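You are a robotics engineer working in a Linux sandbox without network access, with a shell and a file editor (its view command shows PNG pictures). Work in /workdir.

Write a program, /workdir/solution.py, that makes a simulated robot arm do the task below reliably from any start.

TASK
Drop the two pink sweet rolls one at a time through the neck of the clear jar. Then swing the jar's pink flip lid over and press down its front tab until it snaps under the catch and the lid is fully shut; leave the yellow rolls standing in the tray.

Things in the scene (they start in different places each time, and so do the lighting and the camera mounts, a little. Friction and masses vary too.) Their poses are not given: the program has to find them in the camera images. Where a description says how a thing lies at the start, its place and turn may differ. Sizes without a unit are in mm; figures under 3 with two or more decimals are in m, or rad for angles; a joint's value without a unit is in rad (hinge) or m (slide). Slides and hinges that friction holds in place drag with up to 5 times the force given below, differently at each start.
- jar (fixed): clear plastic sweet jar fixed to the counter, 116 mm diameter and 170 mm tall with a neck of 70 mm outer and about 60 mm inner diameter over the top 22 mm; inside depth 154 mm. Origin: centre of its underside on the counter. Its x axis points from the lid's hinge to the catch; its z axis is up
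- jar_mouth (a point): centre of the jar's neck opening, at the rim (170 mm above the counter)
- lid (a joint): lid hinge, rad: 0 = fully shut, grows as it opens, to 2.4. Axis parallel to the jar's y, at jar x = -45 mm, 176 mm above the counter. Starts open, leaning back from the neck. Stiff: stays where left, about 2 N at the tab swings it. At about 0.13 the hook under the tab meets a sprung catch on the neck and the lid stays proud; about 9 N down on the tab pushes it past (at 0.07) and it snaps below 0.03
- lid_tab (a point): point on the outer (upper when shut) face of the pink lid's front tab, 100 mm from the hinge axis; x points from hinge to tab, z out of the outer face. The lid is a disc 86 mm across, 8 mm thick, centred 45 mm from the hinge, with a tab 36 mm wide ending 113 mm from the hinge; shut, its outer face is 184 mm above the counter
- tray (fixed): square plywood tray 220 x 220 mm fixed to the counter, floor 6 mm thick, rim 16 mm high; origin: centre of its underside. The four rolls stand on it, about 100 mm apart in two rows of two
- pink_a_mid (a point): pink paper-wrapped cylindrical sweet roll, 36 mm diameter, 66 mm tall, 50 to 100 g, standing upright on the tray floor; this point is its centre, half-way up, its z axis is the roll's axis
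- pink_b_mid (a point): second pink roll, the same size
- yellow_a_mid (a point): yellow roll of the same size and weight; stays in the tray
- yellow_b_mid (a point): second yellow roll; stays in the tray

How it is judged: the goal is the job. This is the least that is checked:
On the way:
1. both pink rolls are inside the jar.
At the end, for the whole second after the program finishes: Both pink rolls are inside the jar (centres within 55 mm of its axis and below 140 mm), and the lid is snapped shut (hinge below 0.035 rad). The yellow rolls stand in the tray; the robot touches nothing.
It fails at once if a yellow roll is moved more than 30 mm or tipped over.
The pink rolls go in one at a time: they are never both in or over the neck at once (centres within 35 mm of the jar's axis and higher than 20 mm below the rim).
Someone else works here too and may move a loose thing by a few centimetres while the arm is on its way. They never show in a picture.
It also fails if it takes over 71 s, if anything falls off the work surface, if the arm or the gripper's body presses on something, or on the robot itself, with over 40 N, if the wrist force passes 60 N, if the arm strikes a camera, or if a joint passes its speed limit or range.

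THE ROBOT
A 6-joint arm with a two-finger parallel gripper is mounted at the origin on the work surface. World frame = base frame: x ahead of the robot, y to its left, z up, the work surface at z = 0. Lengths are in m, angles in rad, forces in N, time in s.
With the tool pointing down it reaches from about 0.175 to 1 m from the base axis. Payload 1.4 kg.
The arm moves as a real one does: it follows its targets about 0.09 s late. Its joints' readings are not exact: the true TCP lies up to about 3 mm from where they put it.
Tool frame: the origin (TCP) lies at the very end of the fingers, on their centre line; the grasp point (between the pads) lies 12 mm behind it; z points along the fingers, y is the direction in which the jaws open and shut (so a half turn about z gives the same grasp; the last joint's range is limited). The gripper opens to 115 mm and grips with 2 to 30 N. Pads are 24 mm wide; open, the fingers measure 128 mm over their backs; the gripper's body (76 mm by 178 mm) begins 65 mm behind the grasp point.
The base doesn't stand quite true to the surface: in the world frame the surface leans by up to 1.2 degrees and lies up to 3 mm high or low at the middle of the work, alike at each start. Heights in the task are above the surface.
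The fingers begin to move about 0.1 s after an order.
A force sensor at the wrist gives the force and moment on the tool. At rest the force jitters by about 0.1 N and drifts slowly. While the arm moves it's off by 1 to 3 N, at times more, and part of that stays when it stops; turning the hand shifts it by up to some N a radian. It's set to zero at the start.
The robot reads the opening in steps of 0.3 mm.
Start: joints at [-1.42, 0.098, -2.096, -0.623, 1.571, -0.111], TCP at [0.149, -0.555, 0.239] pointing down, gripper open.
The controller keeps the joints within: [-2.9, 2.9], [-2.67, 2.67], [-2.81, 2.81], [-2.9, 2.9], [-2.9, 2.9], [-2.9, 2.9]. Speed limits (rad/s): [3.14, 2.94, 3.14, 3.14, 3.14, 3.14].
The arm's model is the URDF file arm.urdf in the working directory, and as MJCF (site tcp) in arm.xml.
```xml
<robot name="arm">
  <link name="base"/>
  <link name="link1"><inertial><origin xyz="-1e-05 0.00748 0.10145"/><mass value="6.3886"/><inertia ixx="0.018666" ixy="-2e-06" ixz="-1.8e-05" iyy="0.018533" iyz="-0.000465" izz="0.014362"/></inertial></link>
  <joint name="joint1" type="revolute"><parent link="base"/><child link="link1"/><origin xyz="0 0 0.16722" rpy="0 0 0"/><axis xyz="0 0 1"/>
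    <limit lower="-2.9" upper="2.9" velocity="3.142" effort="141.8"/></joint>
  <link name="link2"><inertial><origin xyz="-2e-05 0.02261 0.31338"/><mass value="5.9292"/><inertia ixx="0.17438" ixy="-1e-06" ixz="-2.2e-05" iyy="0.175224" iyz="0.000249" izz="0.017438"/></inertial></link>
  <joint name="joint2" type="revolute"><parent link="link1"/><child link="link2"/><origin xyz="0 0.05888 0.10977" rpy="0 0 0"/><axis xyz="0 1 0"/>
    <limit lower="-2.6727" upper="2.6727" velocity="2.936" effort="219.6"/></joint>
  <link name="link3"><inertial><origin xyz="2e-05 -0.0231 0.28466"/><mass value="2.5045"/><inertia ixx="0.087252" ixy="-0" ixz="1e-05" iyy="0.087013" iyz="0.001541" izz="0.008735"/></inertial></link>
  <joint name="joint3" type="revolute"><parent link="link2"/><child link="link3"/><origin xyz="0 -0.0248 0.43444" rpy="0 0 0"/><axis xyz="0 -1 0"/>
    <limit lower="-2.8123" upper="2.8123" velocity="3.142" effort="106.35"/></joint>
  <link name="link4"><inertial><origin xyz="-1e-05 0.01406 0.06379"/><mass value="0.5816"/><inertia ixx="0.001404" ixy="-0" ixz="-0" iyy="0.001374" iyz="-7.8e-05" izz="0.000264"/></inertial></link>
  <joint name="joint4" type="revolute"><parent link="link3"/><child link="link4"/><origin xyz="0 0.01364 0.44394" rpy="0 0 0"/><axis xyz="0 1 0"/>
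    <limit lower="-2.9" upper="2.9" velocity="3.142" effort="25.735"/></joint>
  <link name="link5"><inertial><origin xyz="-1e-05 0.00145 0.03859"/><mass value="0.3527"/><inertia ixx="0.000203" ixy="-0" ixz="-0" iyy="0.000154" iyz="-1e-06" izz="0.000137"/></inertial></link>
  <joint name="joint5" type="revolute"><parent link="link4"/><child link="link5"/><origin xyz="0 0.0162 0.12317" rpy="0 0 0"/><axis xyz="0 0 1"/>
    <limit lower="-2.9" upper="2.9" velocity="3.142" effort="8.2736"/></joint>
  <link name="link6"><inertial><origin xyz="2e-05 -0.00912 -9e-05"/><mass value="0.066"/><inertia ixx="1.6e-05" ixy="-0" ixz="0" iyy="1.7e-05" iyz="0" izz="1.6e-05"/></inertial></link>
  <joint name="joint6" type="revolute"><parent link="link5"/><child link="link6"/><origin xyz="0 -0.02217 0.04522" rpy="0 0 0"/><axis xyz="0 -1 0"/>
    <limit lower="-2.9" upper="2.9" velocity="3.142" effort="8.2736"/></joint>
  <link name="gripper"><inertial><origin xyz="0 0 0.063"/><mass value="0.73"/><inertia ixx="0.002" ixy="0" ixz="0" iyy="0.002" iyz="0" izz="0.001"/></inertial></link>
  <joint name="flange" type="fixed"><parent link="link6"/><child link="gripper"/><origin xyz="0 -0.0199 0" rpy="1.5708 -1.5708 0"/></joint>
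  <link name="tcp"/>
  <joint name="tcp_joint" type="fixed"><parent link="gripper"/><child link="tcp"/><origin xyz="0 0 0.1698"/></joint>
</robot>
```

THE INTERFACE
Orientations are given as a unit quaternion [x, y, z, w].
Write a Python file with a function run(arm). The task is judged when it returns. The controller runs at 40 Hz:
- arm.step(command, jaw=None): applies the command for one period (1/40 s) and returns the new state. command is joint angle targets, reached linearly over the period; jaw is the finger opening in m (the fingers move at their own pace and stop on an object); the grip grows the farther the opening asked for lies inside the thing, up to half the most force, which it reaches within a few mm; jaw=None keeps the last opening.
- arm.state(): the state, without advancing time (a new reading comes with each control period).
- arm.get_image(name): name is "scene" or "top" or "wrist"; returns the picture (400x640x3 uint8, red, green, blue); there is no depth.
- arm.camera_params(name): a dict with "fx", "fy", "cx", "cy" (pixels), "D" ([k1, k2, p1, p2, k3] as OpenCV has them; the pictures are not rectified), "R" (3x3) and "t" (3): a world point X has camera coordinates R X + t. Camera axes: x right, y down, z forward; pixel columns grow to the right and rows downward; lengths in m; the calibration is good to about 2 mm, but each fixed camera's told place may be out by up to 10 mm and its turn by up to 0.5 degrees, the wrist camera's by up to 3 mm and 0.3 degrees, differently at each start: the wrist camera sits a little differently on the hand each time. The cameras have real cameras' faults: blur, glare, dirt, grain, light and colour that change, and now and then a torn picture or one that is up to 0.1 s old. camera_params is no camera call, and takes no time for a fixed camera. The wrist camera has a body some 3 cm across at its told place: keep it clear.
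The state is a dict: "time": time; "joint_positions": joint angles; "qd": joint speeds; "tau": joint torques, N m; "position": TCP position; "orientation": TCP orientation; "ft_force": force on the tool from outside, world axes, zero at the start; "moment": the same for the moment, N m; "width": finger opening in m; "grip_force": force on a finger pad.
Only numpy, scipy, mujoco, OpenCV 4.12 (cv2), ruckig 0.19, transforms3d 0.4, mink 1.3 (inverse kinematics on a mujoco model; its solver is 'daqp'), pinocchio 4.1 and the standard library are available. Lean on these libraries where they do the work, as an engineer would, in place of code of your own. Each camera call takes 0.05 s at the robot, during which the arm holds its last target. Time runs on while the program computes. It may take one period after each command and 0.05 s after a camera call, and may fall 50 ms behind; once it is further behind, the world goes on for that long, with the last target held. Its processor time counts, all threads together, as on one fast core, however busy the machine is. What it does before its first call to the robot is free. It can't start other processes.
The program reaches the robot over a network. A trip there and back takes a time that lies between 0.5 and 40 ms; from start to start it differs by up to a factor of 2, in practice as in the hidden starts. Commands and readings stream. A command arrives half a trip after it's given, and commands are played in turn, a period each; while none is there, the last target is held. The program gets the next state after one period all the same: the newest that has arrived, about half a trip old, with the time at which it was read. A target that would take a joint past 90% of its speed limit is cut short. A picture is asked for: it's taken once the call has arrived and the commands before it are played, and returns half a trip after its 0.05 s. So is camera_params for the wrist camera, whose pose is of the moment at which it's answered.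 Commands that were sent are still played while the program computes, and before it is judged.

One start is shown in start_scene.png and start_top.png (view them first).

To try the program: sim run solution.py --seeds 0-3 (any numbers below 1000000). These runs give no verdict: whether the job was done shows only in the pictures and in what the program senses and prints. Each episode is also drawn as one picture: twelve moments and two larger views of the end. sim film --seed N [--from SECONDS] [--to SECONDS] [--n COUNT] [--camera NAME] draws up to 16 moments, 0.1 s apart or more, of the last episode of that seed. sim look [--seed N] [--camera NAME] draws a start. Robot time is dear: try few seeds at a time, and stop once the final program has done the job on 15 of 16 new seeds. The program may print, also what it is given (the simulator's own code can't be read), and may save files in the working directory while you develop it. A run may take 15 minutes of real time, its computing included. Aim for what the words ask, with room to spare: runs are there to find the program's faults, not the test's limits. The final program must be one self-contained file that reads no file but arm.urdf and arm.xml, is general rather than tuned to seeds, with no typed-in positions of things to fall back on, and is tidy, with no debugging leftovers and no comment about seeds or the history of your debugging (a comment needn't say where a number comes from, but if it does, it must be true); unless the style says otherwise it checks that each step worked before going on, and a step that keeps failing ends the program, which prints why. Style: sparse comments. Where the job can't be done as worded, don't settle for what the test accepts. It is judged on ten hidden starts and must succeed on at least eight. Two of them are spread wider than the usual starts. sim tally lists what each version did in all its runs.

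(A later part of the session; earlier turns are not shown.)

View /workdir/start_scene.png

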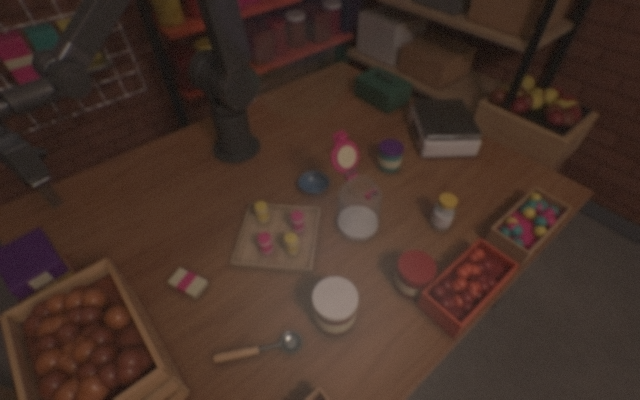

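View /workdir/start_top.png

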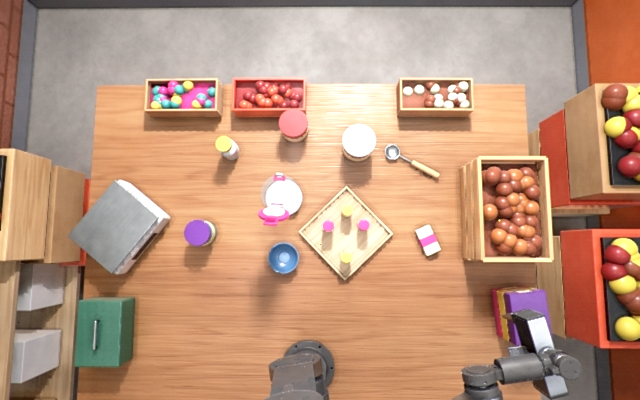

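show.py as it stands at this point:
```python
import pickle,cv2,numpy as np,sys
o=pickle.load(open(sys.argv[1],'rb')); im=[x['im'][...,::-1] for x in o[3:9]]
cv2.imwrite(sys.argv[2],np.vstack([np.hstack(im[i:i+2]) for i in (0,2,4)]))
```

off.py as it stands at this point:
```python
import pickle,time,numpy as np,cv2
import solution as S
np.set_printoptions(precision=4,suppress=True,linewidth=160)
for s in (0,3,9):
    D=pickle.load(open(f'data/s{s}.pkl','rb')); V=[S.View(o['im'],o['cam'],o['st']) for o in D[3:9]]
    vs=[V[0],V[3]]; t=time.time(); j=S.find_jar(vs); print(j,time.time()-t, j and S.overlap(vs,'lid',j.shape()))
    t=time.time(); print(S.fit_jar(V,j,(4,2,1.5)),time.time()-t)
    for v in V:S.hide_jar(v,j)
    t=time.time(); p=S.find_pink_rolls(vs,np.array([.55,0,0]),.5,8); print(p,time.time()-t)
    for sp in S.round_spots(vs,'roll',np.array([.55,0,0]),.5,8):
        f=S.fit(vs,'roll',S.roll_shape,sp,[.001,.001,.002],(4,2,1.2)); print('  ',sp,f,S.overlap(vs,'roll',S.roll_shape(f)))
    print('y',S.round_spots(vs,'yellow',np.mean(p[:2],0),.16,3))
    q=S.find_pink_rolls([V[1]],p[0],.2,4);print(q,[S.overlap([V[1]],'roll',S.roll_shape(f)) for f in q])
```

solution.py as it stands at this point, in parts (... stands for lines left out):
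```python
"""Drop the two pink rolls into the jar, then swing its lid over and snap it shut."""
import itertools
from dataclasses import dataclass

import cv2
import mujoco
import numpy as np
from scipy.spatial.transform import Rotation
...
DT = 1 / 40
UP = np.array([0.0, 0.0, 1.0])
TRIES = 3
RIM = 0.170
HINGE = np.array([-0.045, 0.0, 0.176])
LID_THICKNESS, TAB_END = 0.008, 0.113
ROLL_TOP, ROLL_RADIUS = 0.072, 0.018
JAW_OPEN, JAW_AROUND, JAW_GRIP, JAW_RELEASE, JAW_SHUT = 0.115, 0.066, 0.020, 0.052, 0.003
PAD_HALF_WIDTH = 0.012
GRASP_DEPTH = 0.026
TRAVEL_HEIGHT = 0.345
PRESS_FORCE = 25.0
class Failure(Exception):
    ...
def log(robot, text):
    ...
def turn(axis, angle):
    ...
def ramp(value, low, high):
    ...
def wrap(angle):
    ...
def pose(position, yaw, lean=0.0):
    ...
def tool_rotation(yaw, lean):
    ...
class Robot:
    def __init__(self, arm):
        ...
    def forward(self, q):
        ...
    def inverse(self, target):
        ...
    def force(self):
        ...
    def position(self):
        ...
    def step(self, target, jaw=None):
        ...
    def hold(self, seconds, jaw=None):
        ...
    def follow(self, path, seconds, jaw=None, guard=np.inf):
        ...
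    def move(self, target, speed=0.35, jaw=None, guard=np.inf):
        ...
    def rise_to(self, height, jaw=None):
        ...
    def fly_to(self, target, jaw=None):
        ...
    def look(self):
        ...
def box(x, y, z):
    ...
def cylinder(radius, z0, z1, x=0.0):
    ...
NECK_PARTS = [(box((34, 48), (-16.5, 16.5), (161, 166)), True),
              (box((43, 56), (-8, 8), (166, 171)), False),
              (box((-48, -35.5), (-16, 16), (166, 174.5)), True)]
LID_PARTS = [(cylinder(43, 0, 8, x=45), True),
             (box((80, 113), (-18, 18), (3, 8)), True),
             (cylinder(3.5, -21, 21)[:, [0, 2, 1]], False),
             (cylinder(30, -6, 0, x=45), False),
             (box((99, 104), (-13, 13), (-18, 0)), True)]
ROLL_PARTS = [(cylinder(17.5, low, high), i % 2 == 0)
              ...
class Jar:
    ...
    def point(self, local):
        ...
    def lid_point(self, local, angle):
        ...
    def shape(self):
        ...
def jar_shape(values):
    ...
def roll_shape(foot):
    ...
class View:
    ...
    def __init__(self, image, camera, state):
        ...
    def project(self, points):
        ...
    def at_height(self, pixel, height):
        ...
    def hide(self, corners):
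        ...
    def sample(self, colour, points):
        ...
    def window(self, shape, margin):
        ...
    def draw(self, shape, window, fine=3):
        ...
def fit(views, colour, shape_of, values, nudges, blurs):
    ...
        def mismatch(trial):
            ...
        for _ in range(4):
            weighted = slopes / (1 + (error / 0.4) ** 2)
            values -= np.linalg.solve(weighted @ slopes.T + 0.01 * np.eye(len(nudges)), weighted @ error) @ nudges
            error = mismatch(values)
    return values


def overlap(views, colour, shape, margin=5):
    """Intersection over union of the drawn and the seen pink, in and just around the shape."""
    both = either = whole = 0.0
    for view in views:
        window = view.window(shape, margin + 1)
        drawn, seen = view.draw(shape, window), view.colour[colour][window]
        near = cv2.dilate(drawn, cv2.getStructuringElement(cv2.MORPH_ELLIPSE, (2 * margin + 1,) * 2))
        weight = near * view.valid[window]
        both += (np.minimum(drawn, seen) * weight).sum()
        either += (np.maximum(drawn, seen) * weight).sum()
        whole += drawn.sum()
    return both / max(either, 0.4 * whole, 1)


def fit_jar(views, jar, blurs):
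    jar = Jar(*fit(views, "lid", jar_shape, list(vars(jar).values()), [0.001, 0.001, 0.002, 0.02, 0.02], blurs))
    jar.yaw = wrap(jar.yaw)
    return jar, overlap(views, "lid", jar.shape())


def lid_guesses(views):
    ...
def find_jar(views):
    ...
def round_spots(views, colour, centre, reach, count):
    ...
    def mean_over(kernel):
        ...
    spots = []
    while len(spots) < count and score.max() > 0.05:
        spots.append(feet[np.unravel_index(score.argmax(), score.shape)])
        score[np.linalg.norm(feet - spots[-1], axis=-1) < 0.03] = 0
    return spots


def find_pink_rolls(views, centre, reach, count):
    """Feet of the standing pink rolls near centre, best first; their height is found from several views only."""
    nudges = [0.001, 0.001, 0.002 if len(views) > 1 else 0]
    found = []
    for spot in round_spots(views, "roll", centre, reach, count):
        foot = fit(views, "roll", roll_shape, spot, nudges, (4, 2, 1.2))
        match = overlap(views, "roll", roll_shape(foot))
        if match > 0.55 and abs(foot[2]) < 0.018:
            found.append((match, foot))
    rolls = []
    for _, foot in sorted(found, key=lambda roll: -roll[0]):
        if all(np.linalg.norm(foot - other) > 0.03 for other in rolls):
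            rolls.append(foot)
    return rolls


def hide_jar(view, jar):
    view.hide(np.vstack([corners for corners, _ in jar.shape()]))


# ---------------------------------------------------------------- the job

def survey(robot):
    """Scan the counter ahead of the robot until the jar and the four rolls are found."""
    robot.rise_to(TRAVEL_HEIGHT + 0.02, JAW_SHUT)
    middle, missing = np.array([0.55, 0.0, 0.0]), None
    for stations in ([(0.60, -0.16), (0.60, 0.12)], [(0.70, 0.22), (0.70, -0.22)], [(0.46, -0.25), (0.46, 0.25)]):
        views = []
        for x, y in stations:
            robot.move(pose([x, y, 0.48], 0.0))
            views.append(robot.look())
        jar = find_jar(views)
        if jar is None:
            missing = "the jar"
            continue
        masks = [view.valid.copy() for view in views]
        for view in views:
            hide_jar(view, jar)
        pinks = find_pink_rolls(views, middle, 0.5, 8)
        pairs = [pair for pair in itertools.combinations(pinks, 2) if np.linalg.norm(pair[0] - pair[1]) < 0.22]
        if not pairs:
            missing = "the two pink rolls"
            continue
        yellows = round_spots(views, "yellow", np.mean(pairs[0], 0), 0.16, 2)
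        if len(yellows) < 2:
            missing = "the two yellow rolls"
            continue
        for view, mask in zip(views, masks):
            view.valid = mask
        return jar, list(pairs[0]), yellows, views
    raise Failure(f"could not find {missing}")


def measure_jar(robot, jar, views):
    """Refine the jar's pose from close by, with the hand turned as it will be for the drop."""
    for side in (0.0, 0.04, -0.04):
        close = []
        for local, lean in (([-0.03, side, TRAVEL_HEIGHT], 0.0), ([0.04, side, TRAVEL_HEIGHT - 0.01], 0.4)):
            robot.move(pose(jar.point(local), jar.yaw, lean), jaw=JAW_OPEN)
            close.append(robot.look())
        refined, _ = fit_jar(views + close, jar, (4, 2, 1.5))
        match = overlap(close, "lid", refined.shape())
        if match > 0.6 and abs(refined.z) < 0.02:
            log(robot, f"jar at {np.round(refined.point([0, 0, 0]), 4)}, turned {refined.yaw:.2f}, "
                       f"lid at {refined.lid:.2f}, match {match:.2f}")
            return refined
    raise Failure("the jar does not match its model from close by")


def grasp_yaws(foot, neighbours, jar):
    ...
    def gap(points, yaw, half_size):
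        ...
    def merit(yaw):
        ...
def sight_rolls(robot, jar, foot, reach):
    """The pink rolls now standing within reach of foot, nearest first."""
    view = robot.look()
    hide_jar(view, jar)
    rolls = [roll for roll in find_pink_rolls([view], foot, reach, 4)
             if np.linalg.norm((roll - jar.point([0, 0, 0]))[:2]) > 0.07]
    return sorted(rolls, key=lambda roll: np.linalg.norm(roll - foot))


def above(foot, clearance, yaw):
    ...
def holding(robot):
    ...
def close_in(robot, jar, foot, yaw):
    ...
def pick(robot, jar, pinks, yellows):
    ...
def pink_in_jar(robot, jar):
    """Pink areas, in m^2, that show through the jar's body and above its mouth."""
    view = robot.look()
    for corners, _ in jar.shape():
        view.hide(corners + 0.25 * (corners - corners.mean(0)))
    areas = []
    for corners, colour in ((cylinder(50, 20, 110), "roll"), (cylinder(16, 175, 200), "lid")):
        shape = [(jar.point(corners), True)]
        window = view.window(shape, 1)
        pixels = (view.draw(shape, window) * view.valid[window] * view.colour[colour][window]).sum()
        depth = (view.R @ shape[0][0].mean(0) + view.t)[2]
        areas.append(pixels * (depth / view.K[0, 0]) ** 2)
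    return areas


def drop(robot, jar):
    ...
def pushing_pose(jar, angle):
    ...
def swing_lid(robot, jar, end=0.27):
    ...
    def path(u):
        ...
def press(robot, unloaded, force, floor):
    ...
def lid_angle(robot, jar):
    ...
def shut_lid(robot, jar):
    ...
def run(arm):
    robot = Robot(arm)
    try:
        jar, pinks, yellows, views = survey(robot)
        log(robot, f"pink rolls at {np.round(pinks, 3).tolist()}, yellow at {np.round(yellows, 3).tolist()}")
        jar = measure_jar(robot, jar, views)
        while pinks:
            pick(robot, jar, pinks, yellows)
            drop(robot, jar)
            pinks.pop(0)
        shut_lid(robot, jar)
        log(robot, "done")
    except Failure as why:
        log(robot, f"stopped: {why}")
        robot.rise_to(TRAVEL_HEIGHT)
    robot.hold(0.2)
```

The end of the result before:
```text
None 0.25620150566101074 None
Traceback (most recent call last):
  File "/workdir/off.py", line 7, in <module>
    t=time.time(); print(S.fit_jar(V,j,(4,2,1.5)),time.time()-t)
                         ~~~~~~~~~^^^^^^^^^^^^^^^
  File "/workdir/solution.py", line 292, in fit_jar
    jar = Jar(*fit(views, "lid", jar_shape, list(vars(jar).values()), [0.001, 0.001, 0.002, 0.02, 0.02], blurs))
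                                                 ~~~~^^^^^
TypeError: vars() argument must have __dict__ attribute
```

```bash
cd /workdir; sed -i 's/vs=\[V\[0\],V\[3\]\];/vs=[V[2],V[4] if s==0 else V[3]];/' off.py; OMP_NUM_THREADS=1 python off.py
```

```text
Jar(x=np.float64(0.5248786355096167), y=np.float64(0.20341869140271818), z=np.float64(0.0020799089162602986), yaw=np.float64(-0.46978726327237164), lid=np.float64(2.347435233269035)) 0.25264692306518555 0.8557749
(Jar(x=np.float64(0.5276928719129298), y=np.float64(0.2028534054891991), z=np.float64(0.0038126999725040063), yaw=np.float64(-0.4723508689546785), lid=np.float64(2.318119653256826)), np.float32(0.8185753)) 0.10424637794494629
[array([ 0.5062, -0.1441,  0.0029]), array([ 0.4479, -0.0708,  0.0025])] 0.15143394470214844
   [ 0.446 -0.071  0.   ] [ 0.4479 -0.0708  0.0025] 0.83218175
   [ 0.503 -0.146  0.   ] [ 0.5062 -0.1441  0.0029] 0.84006447
   [ 0.413 -0.266  0.   ] [ 0.4233 -0.2603  0.0175] 0.20860839
   [0.53  0.403 0.   ] [0.5255 0.4018 0.0119] 0.36800984
   [0.749 0.043 0.   ] [0.7551 0.0349 0.0974] 0.6879039
   [0.782 0.01  0.   ] [0.7744 0.0125 0.1088] 0.7294638
   [0.779 0.076 0.   ] [0.7716 0.0504 0.1112] 0.71846753
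   [0.536 0.373 0.   ] [0.5299 0.3829 0.0015] 0.24267687
y [array([ 0.419 , -0.1354,  0.0027]), array([ 0.53  , -0.0484,  0.0027]), array([0.419 , 0.0416, 0.0027])]
[array([ 0.4469, -0.0707,  0.0029]), array([ 0.5046, -0.1441,  0.0029])] [np.float32(0.81936896), np.float32(0.79557645)]
Jar(x=np.float64(0.6039991558522105), y=np.float64(0.04489433528010838), z=np.float64(0.003551656365743327), yaw=np.float64(0.3072014338206417), lid=np.float64(2.0268856314887613)) 0.23515701293945312 0.8667238
(Jar(x=np.float64(0.6033060697142312), y=np.float64(0.045168441485779365), z=np.float64(0.0022597650112971793), yaw=np.float64(0.30621805217828424), lid=np.float64(2.0360564493556854)), np.float32(0.8199647)) 0.12854743003845215
[array([ 0.4716, -0.1673,  0.0033])] 0.14166784286499023
   [ 0.407 -0.209  0.   ] [ 0.4269 -0.1992  0.0221] 0.77865607
   [ 0.464 -0.176  0.   ] [ 0.4768 -0.1646  0.0335] 0.685166
   [ 0.488 -0.155  0.   ] [ 0.4716 -0.1673  0.0033] 0.6683778
   [ 0.437 -0.191  0.   ] [ 0.4677 -0.1721  0.0501] 0.66485137
   [0.746 0.025 0.   ] [0.7513 0.0324 0.0482] 0.6668019
   [0.773 0.064 0.   ] [0.7734 0.0581 0.0505] 0.6762672
   [0.773 0.001 0.   ] [0.7734 0.0125 0.0373] 0.6553728
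   [0.815 0.052 0.   ] [0.7962 0.0516 0.0328] 0.6896144
y [array([ 0.5366, -0.2043,  0.0033]), array([ 0.5006, -0.2403,  0.0033]), array([ 0.3626, -0.0663,  0.0033])]
[array([ 0.4644, -0.1716,  0.0033]), array([ 0.4116, -0.2065,  0.0033])] [np.float32(0.8365337), np.float32(0.7968895)]
Jar(x=np.float64(0.6817399364848906), y=np.float64(0.14321393531479806), z=np.float64(-0.0004914073730245264), yaw=np.float64(0.6237079512514487), lid=np.float64(2.1428216242004376)) 0.2804746627807617 0.8749592
(Jar(x=np.float64(0.6818881775334346), y=np.float64(0.14343662130125232), z=np.float64(-8.792143510446404e-06), yaw=np.float64(0.623791914779249), lid=np.float64(2.141936543177366)), np.float32(0.8865712)) 0.14799118041992188
[array([ 0.5833, -0.2095,  0.0103]), array([ 0.5719, -0.2903, -0.0088])] 0.13390350341796875
   [ 0.578 -0.215  0.   ] [ 0.5833 -0.2095  0.0103] 0.8139114
   [ 0.575 -0.287  0.   ] [ 0.5719 -0.2903 -0.0088] 0.78285444
   [ 0.59 -0.26  0.  ] [ 0.5828 -0.2633  0.0124] 0.45221832
   [0.743 0.037 0.   ] [0.7485 0.0441 0.0551] 0.67172706
   [0.77  0.073 0.   ] [0.7706 0.0661 0.0493] 0.6709075
   [0.776 0.013 0.   ] [0.7759 0.0236 0.0429] 0.6590187
   [ 0.596 -0.191  0.   ] [ 0.5911 -0.1939  0.0165] 0.5595228
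   [0.8   0.061 0.   ] [0.792  0.0591 0.0436] 0.6760573
y [array([ 0.5016, -0.1849,  0.0007]), array([ 0.5076, -0.2989,  0.0007]), array([ 0.5586, -0.2449,  0.0007])]
[array([ 0.5779, -0.2792,  0.0103]), array([ 0.5813, -0.2111,  0.0103])] [np.float32(0.8319684), np.float32(0.8104281)]
```

```bash
cd /workdir; cat > ed.py <<'E'
import re
s=open('solution.py').read()
def sub(a,b,new):
    global s
    i=s.index(a); j=s.index(b,i); s=s[:i]+new+s[j:]
sub('def overlap(','def fit_jar','''def contrast(views, colour, shape, margin=6):
    """How much pinker the pictures are on the shape's pink parts than just around them, up to 1."""
    sums, areas, whole = np.zeros(2), np.zeros(2), 0.0
    for view in views:
        window = view.window(shape, margin + 1)
        drawn = view.draw(shape, window)
        around = cv2.dilate(drawn, cv2.getStructuringElement(cv2.MORPH_ELLIPSE, (2 * margin + 1,) * 2)) - drawn
        weights = np.array([drawn, around]) * view.valid[window]
        sums += (weights * view.colour[colour][window]).sum((1, 2))
        areas += weights.sum((1, 2))
        whole += drawn.sum()
    on, beside = sums / np.maximum(areas, [0.4 * whole + 1, 1])
    return on - beside


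''')
s=s.replace('overlap(','contrast(')
sub('def find_pink_rolls','def hide_jar','''def find_pink_rolls(views, centre, reach, count, least=0.5):
    """Feet of the pink rolls standing near centre, at its height, best first."""
    found = []
    for spot in round_spots(views, "roll", centre, reach, count):
        foot = fit(views, "roll", roll_shape, spot, [0.001, 0.001, 0], (4, 2, 1.2))
        found.append((contrast(views, "roll", roll_shape(foot)), foot))
    rolls = []
    for match, foot in sorted(found, key=lambda roll: -roll[0]):
        if match > least and all(np.linalg.norm(foot - other) > 0.033 for other in rolls):
            rolls.append(foot)
    return rolls


''')
sub('def survey','def measure_jar','''def survey(robot):
    """Scan the counter ahead of the robot for the jar and for places where a pink roll may stand."""
    robot.rise_to(TRAVEL_HEIGHT + 0.02, JAW_SHUT)
    for stations in ([(0.58, -0.16), (0.58, 0.12)], [(0.70, 0.22), (0.70, -0.22)], [(0.46, -0.25), (0.46, 0.25)]):
        views = []
        for x, y in stations:
            robot.move(pose([x, y, 0.48], 0.0))
            views.append(robot.look())
        jar = find_jar(views)
        if jar is not None:
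            masked = [without_jar(view, jar) for view in views]
            places = find_pink_rolls(masked, np.array([jar.x, 0.0, jar.z]), 0.55, 12, least=0.35)
            if places:
                return jar, places, views
    raise Failure("could not find " + ("the jar" if jar is None else "a pink roll"))


def measure_rolls(robot, jar, places):
    """Look at the likely places from two sides until two pink and two yellow rolls are found together."""
    for place, yaw in itertools.islice(zip(itertools.cycle(places), (0.0, 0.5, -0.5, 0.0)), 4):
        views = []
        for side in (0.08, -0.08):
            robot.fly_to(pose(place + turn("z", yaw) @ [-0.03, side, TRAVEL_HEIGHT - 0.02], yaw), JAW_SHUT)
            views.append(without_jar(robot.look(), jar))
        pinks = [fit(views, "roll", roll_shape, foot, [0.001, 0.001, 0.002], (3, 1.5, 1.2))
                 for foot in find_pink_rolls(views, place, 0.2, 6, least=0.4)]
        pinks = [foot for foot in pinks if abs(foot[2]) < 0.018 and contrast(views, "roll", roll_shape(foot)) > 0.5][:2]
        if len(pinks) < 2 or np.linalg.norm(pinks[0] - pinks[1]) < 0.033:
            continue
        middle = np.mean(pinks, 0)
        yellows = round_spots(views, "yellow", middle, 0.16, 2)
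        if len(yellows) == 2:
            pinks = [np.r_[foot[:2], middle[2]] for foot in pinks]
            log(robot, f"pink rolls at {np.round(pinks, 3).tolist()}, yellow at {np.round(yellows, 3).tolist()}")
            return pinks, yellows
    raise Failure("could not find the four rolls")


''')
sub('def hide_jar','# ---------------------------------------------------------------- the job','''def without_jar(view, jar):
    view = copy.copy(view)
    view.valid = view.valid.copy()
    for corners, _ in jar.shape():
        middle = corners.mean(0)
        view.hide(corners + 0.006 * np.sign(corners - middle))
    return view


''')
s=s.replace('import itertools','import copy\nimport itertools')
s=s.replace('''    view = robot.look()
    hide_jar(view, jar)
''','''    view = without_jar(robot.look(), jar)
''')
s=s.replace('''    view = robot.look()
    for corners, _ in jar.shape():
        view.hide(corners + 0.25 * (corners - corners.mean(0)))
''','''    view = without_jar(robot.look(), jar)
''')
s=s.replace('''        jar, pinks, yellows, views = survey(robot)
        log(robot, f"pink rolls at {np.round(pinks, 3).tolist()}, yellow at {np.round(yellows, 3).tolist()}")
        jar = measure_jar(robot, jar, views)
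''','''        jar, places, views = survey(robot)
        jar = measure_jar(robot, jar, views)
        pinks, yellows = measure_rolls(robot, jar, places)
''')
open('solution.py','w').write(s)
E
python ed.py
cat > hook.py <<'E'


import pickle as _pk, time as _tm
_REC=dict(views=[],steps=[])
_vi=View.__init__
def _init(self,image,camera,state):
    _REC['views'].append(dict(im=image,cam=camera,st=state)); _vi(self,image,camera,state)
View.__init__=_init
_st=Robot.step
def _step(self,target,jaw=None):
    _st(self,target,jaw); s=self.state
    _REC['steps'].append(np.r_[s['time'],self.pose,s['position'],s['ft_force'],s['width'],s['grip_force']])
Robot.step=_step
_run=run
def run(arm):
    try: _run(arm)
    finally: _pk.dump(_REC,open(f'data/new_{_tm.time_ns()}.pkl','wb'))
E
cat > dev.sh <<'E'
cat solution.py hook.py > dev.py
for s in "$@"; do sim run dev.py --seeds $s; mv data/new_*.pkl data/r$s.pkl; done
E
cat > show.py <<'E'
import pickle,cv2,numpy as np,sys
o=pickle.load(open(f'data/r{sys.argv[1]}.pkl','rb'))['views']
im=[cv2.putText(cv2.resize(x['im'][...,::-1],None,fx=.7,fy=.7,interpolation=cv2.INTER_AREA),f"{i} t={x['st']['time']:.1f}",(5,20),0,.6,(0,255,0),2) for i,x in enumerate(o)]
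while len(im)%4: im.append(im[0]*0)
cv2.imwrite('m.png',np.vstack([np.hstack(im[i:i+4]) for i in range(0,len(im),4)]))
E
cat > off.py <<'E'
import pickle,time,numpy as np,cv2
import solution as S
np.set_printoptions(precision=4,suppress=True,linewidth=160)
for s in (0,3,9):
    D=pickle.load(open(f'data/s{s}.pkl','rb')); V=[S.View(o['im'],o['cam'],o['st']) for o in D[3:9]]
    vs=[V[2],V[4] if s==0 else V[3]]; j=S.find_jar(vs); print(S.contrast(vs,'lid',j.shape()))
    for vs in (vs,[V[1]]):
        vs=[S.without_jar(v,j) for v in vs]
        q=S.find_pink_rolls(vs,np.array([.55,0,.003]),.5,12,.2);print([(f[:2],round(S.contrast(vs,'roll',S.roll_shape(f)),2)) for f in q])
E
python off.py && bash dev.sh 3 && python show.py 3
```

View /workdir/m.png

```text
0.8384510633307902
[(array([ 0.5062, -0.1441]), np.float64(0.81)), (array([ 0.4482, -0.0706]), np.float64(0.8)), (array([0.5196, 0.4098]), np.float64(0.26))]
[(array([ 0.4469, -0.0708]), np.float64(0.79)), (array([ 0.5046, -0.1441]), np.float64(0.77)), (array([ 0.3964, -0.3208]), np.float64(0.43)), (array([0.7594, 0.0642]), np.float64(0.24))]
0.8054509554202899
[(array([ 0.4642, -0.1739]), np.float64(0.69)), (array([ 0.4137, -0.2071]), np.float64(0.62))]
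[(array([ 0.4642, -0.1716]), np.float64(0.74)), (array([ 0.4114, -0.2066]), np.float64(0.65)), (array([0.7517, 0.0561]), np.float64(0.27))]
0.8475321908085272
[(array([ 0.5809, -0.2134]), np.float64(0.78)), (array([ 0.5767, -0.2826]), np.float64(0.71))]
[(array([ 0.5757, -0.2816]), np.float64(0.81)), (array([ 0.5789, -0.2124]), np.float64(0.78)), (array([0.7707, 0.0309]), np.float64(0.22))]
seed 3: ran (38.65 s, 0.46 s of it while the program computed)
  peaks (forces smoothed over 0.04 s; joint_speed as a share of its limit): {'wrist_N': 20.83, 'joint_speed': 0.55}
  printed:
    [  7.3 s] jar at [0.6033 0.0453 0.0015], turned 0.30, lid at 2.04, match 0.81
    [ 10.2 s] pink rolls at [[0.464, -0.17, 0.007], [0.412, -0.206, 0.007]], yellow at [[0.479, -0.276, 0.007], [0.536, -0.201, 0.007]]
    [ 21.8 s] pink inside 1164 top 242
    [ 33.9 s] pink inside 1926 top 579
    [ 36.6 s] stopped: the lid does not swing
seed 3 drawn, picture: /workdir/pics/film_5_3.png
1 run
```

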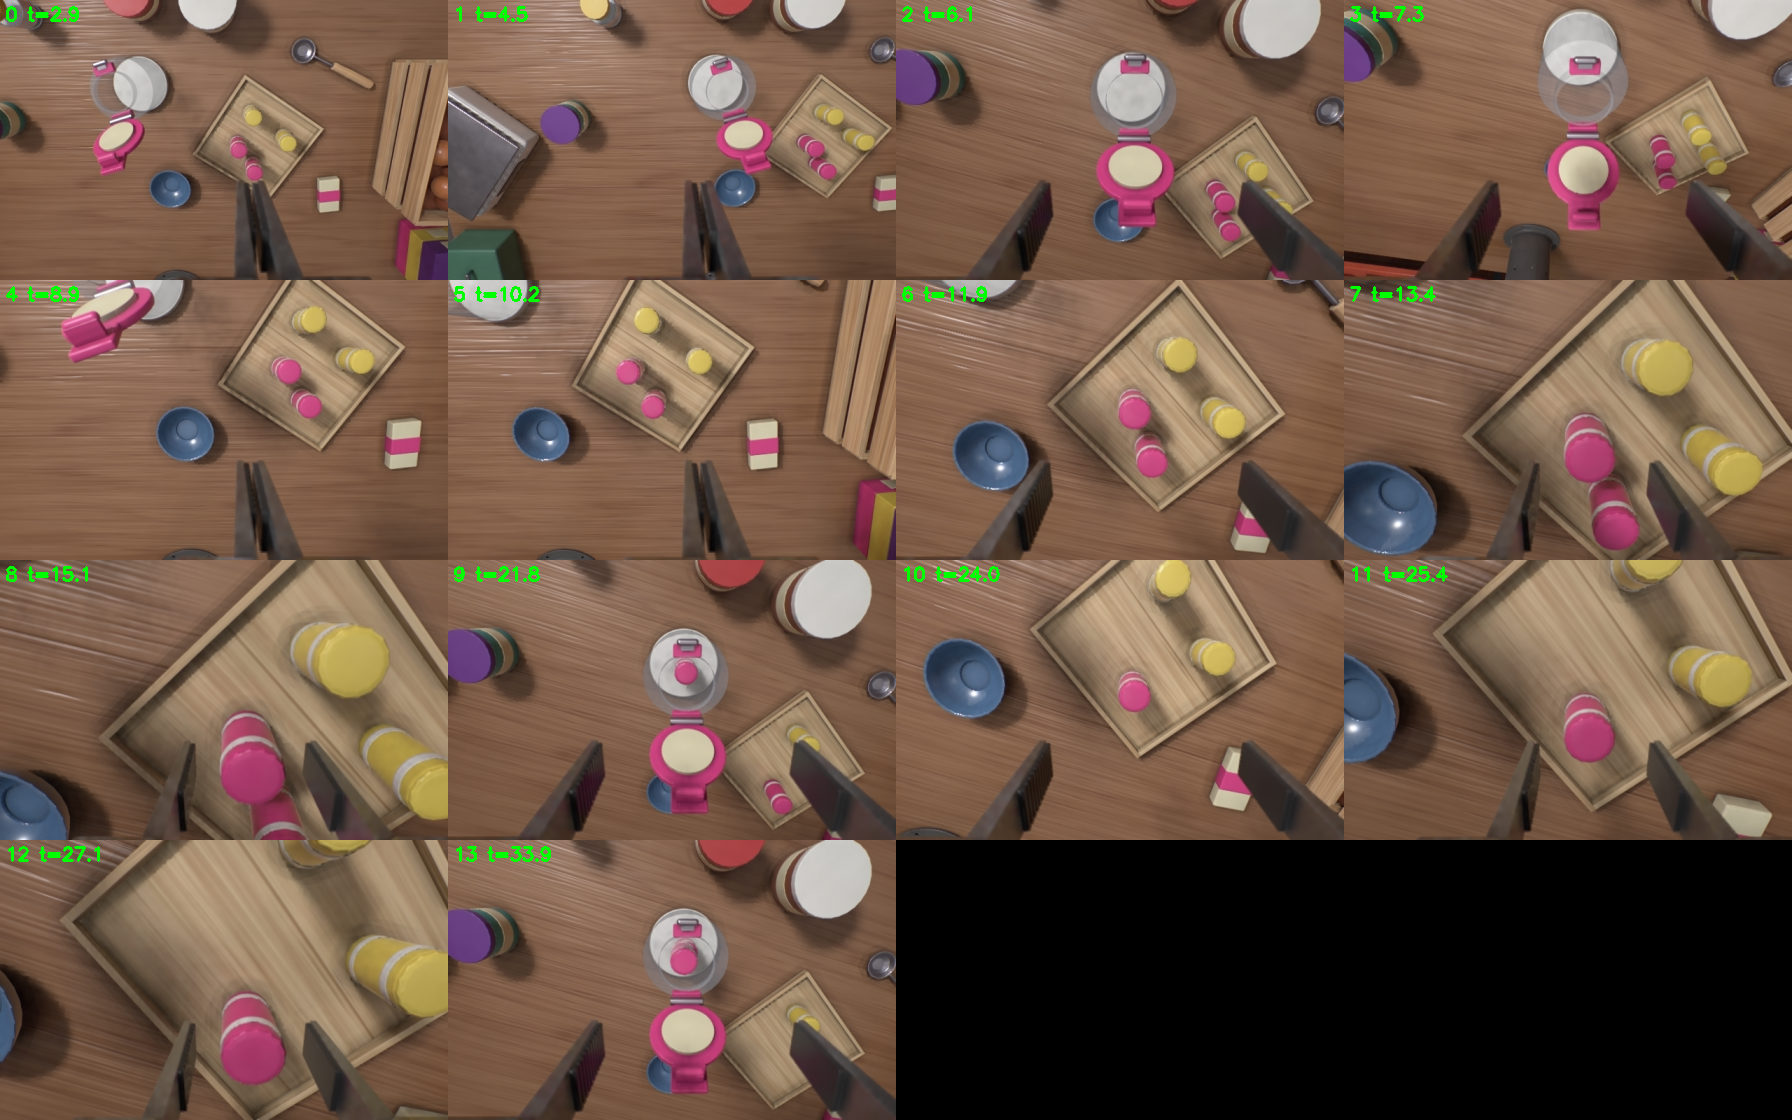

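```bash
cd /workdir; cat > tr.py <<'E'
import pickle,numpy as np,sys
np.set_printoptions(precision=4,suppress=True,linewidth=200)
s=np.array(pickle.load(open(f'data/r{sys.argv[1]}.pkl','rb'))['steps']); a,b=map(float,sys.argv[2:4]); k=int(sys.argv[4])
for r in s[(s[:,0]>=a)&(s[:,0]<=b)][::k]: print('%.2f'%r[0],np.round(r[1:4]*1000,1),np.round(r[6:9]*1000,1),np.round(r[9:12],1),np.round([r[12]*1000,r[13]],1))
E
python tr.py 3 35 37.2 2; python tr.py 3 13 22 8; sim film --seed 3 --from 35 --to 37.2 --n 6
```

```text
35.02 [474.    4.9 297.1] [475.5   5.  312. ] [-0.2  0.5  0.2] [2.9 0. ]
35.07 [474.    4.9 289.8] [474.9   5.1 305.6] [-1.1  0.2  0.2] [2.9 0. ]
35.12 [474.    4.9 282.5] [474.5   5.1 298.4] [-0.4 -0.3  0.3] [2.9 0. ]
35.17 [474.    4.9 275.6] [474.2   5.1 290.9] [-0.9 -0.8  0.1] [2.9 0. ]
35.22 [474.    4.9 269.4] [474.    5.2 283.3] [-0.4 -0.6 -0.6] [2.9 0. ]
35.27 [474.    4.9 264.1] [473.8   5.2 275.8] [-0.4  0.2 -0.6] [2.9 0. ]
35.32 [474.    4.9 260. ] [473.6   5.2 268.9] [-0.1 -0.   0.1] [2.9 0. ]
35.37 [474.    4.9 257.1] [473.4   5.3 262.9] [0.6 0.2 0. ] [2.9 0. ]
35.42 [474.    4.9 255.4] [473.2   5.3 258.1] [-0.6  0.2 -0.3] [2.9 0. ]
35.47 [474.    4.9 254.7] [473.1   5.3 254.9] [-0.3  0.  -0.5] [2.9 0. ]
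35.52 [474.    4.9 254.6] [473.3   5.3 253.3] [-0.6  0.1 -0.5] [2.9 0. ]
35.57 [474.    4.9 254.6] [473.6   5.2 253.1] [-0.3  0.1 -0.1] [2.9 0. ]
35.62 [474.    4.9 254.6] [473.9   5.2 253.4] [-0.4 -0.  -0.2] [2.9 0. ]
35.67 [474.    4.9 254.6] [473.9   5.1 253.7] [ 0.  -0.1  0.1] [2.9 0. ]
35.72 [474.1   4.9 254.6] [474.    5.1 254. ] [-0.2 -0.2  0.2] [2.9 0. ]
35.77 [474.1   5.  254.6] [474.    5.  254.3] [-0.3 -0.1  0.1] [2.9 0. ]
35.82 [474.4   5.  254.7] [474.    5.  254.5] [-0.3 -0.1 -0. ] [2.9 0. ]
35.87 [474.7   5.2 254.8] [474.1   5.  254.6] [-0.3 -0.1 -0. ] [2.9 0. ]
35.92 [475.3   5.3 255. ] [474.3   5.  254.9] [-0.4  0.1 -0.1] [2.9 0. ]
35.97 [476.    5.6 255.3] [474.6   4.9 255.3] [-0.5 -0.1 -0. ] [2.9 0. ]
36.02 [477.1   5.9 255.6] [475.2   4.9 255.8] [-0.4 -0.  -0. ] [2.9 0. ]
36.07 [478.4   6.3 256.1] [476.1   4.9 256.3] [-0.5  0.   0. ] [2.9 0. ]
36.12 [479.9   6.8 256.6] [477.1   5.1 256.7] [-0.5  0.2 -0. ] [2.9 0. ]
36.17 [481.8   7.4 257.2] [478.3   5.6 256.9] [-0.7 -0.  -0.3] [2.9 0. ]
36.22 [484.1   8.1 257.9] [479.8   6.1 257.2] [-0.5 -0.  -0.2] [2.9 0. ]
36.27 [486.6   8.9 258.7] [481.6   6.8 257.6] [-0.3 -0.  -0.1] [2.9 0. ]
36.32 [489.6   9.8 259.6] [483.7   7.6 258.1] [-0.2  0.  -0.2] [2.9 0. ]
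36.37 [492.9  10.8 260.5] [486.2   8.5 258.8] [-0.4  0.1 -0.1] [2.9 0. ]
36.42 [496.5  12.  261.5] [489.1   9.4 259.6] [-0.8 -0.3 -0.2] [2.9 0. ]
36.47 [500.6  13.2 262.6] [492.4  10.5 260.5] [-0.9 -0.7  0. ] [2.9 0. ]
36.52 [505.   14.6 263.6] [495.5  11.3 261.1] [-16.1  -3.1  10.4] [2.9 7.4]
36.57 [497.5  11.8 262. ] [499.7  12.4 262.9] [-17.4  -2.1  15.3] [2.9 8.1]
36.62 [497.5  11.8 262.6] [504.5  13.7 265. ] [-13.3   0.4  13.8] [2.9 6.6]
36.67 [497.5  11.8 265.8] [504.9  13.5 265.2] [0.1 0.6 1. ] [2.9 0.1]
36.72 [497.5  11.8 272.7] [501.5  12.8 263.6] [-0.4 -0.   0.2] [2.9 0. ]
36.77 [497.5  11.8 283.3] [497.7  12.7 263. ] [-0.8 -0.3 -1.2] [2.9 0. ]
36.82 [497.5  11.8 296.5] [494.9  12.8 266.1] [-1.  -0.1 -1.6] [2.9 0. ]
36.87 [497.5  11.8 310.6] [494.   12.9 274.2] [-1.3  0.3 -1.5] [2.9 0. ]
36.92 [497.5  11.8 323.7] [494.5  12.8 286.9] [-1.  -0.5 -0.9] [2.9 0. ]
36.97 [497.5  11.8 334.3] [495.7  12.7 302.6] [-0.2 -0.2  0. ] [2.9 0. ]
37.02 [497.5  11.8 341.3] [497.1  12.6 318.8] [-0.4 -0.7  0.5] [2.9 0. ]
37.07 [497.5  11.8 344.5] [498.3  12.4 333.1] [-0.1 -1.   1. ] [2.9 0. ]
37.12 [497.5  11.8 345. ] [499.1  12.3 343.4] [ 0.6 -0.2  1.1] [2.9 0. ]
37.17 [497.5  11.8 345. ] [499.6  12.3 348.9] [-0.   0.1  1.2] [2.9 0. ]
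13.00 [ 465.7 -170.6   95.3] [ 466.1 -170.8   96.9] [-0.3 -0.  -0.2] [66.  0.]
13.47 [ 465.7 -170.6   95. ] [ 465.8 -170.6   95.6] [-0.4 -0.1 -0.3] [66.  0.]
13.68 [ 466.  -170.4   89.6] [ 466.1 -170.7   94.2] [-0.5 -0.1 -0.1] [66.  0.]
13.88 [ 466.6 -170.1   77. ] [ 466.9 -170.7   85.3] [-0.7 -0.7  0.1] [66.  0.]
14.07 [ 467.3 -169.8   63.1] [ 466.9 -170.    69.9] [-1.4  0.   0.3] [66.  0.]
14.28 [ 467.7 -169.6   54.7] [ 466.6 -169.2   57. ] [-0.4  0.1 -0.4] [66.  0.]
14.47 [ 467.8 -169.6   53.3] [ 467.2 -169.3   52.8] [-0.4 -0.2 -0.2] [66.  0.]
14.68 [ 467.8 -169.6   53.3] [ 467.7 -169.5   53.1] [-0.7 -0.1 -0.1] [66.  0.]
15.15 [ 467.8 -169.6   53.3] [ 467.8 -169.6   53.3] [-0.5 -0.  -0.1] [66.  0.]
15.35 [ 467.8 -169.6   53.3] [ 467.8 -169.6   53.3] [-0.6 -0.1 -0.2] [53.7  0. ]
15.55 [ 467.8 -169.6   53.3] [ 467.8 -169.6   53.3] [-0.5 -0.  -0.4] [35.1 15. ]
15.75 [ 467.8 -169.6   53.3] [ 467.8 -169.6   53.3] [-0.5 -0.1 -0.3] [35.1 15. ]
15.95 [ 467.8 -169.6   60.1] [ 467.9 -169.6   53.6] [-0.4 -0.1 -0.8] [35.1 15. ]
16.15 [ 467.8 -169.6  114.5] [ 465.4 -168.4   72.1] [-0.5 -0.  -2.4] [35.1 15. ]
16.35 [ 467.8 -169.6  212.2] [ 465.  -168.1  150.1] [-0.5 -0.6 -2.1] [35.1 15. ]
16.55 [ 467.8 -169.6  302.8] [ 467.5 -169.4  259.4] [ 0.1 -0.5 -0.1] [35.1 15. ]
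16.75 [ 467.8 -169.6  342.8] [ 469.  -170.1  334.6] [ 0.1 -0.5  0.4] [35.1 15. ]
16.95 [ 469.  -167.6  345. ] [ 468.3 -169.8  348.2] [-0.6  0.2 -0.1] [35.1 15. ]
17.15 [ 491.3 -132.3  345.3] [ 473.5 -157.7  342.6] [-0.9 -0.6 -1.4] [35.1 15. ]
17.35 [538.8 -57.  345.8] [ 508.6 -102.2  344.1] [-0.5 -1.6 -0.8] [35.1 15. ]
17.55 [584.3  15.2 346.3] [559.6 -21.2 344.3] [-1.   0.1 -0.5] [35.1 15. ]
17.75 [602.8  44.5 346.5] [596.2  35.9 343. ] [ 0.9  0.5 -0.6] [35.1 15. ]
17.95 [603.3  45.3 340.7] [602.9  46.2 344.1] [-0.6 -0.  -0.7] [35.1 15. ]
18.15 [603.3  45.3 289.3] [604.7  44.9 330. ] [ 0.1 -1.2  1.2] [35.1 15. ]
18.35 [603.3  45.3 232.9] [602.1  44.8 262.3] [-0.3  0.8 -0.9] [35.1 15. ]
18.55 [603.3  45.3 223.5] [599.8  44.8 219.7] [-0.2  0.2 -2.2] [35.1 15. ]
18.75 [603.3  45.3 223.2] [604.   44.6 225.6] [-0.5  0.  -0.6] [35.1 15. ]
18.95 [603.3  45.3 217.8] [604.5  44.7 225.2] [-0.4  0.1 -0.3] [35.1 15. ]
19.15 [603.3  45.3 205.3] [603.7  45.1 213.9] [-0.1  0.1 -0.8] [35.1 15. ]
19.35 [603.3  45.3 191.3] [603.1  45.3 198.2] [-0.7 -0.5 -0.5] [35.1 15. ]
19.55 [603.3  45.3 182.9] [603.   45.3 185.7] [ 0.2  0.  -0.8] [35.1 15. ]
19.75 [603.3  45.3 181.5] [603.2  45.3 181.4] [-0.4 -0.  -0.5] [35.1 15. ]
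19.95 [603.3  45.3 181.5] [603.3  45.3 181.5] [-0.3 -0.  -0.5] [35.1 15. ]
20.15 [603.3  45.3 181.5] [603.4  45.3 181.5] [-0.5 -0.1 -0. ] [50.3  0. ]
20.35 [603.3  45.3 181.5] [603.4  45.3 181.5] [-0.5  0.1 -0.1] [51.9  0. ]
20.55 [603.3  45.3 184.4] [603.4  45.3 181.5] [-0.4  0.   0. ] [51.9  0. ]
20.75 [603.3  45.3 230.3] [600.4  45.4 192.3] [-1.  -0.8 -1.5] [71.8  0. ]
20.95 [603.3  45.3 306.5] [601.6  45.4 261. ] [ 0.6 -0.2  0.4] [103.5   0. ]
21.15 [603.3  45.3 345.3] [604.4  45.3 336.2] [-0.4  0.2  1.5] [114.9   0. ]
21.35 [603.3  45.3 346.5] [603.8  45.3 349.7] [-0.5  0.2 -0.1] [114.9   0. ]
21.82 [602.7  44.6 346.5] [603.2  45.3 345.1] [-0.3 -0.2  0. ] [114.9   0. ]
picture: /workdir/pics/part_0_3.png
```

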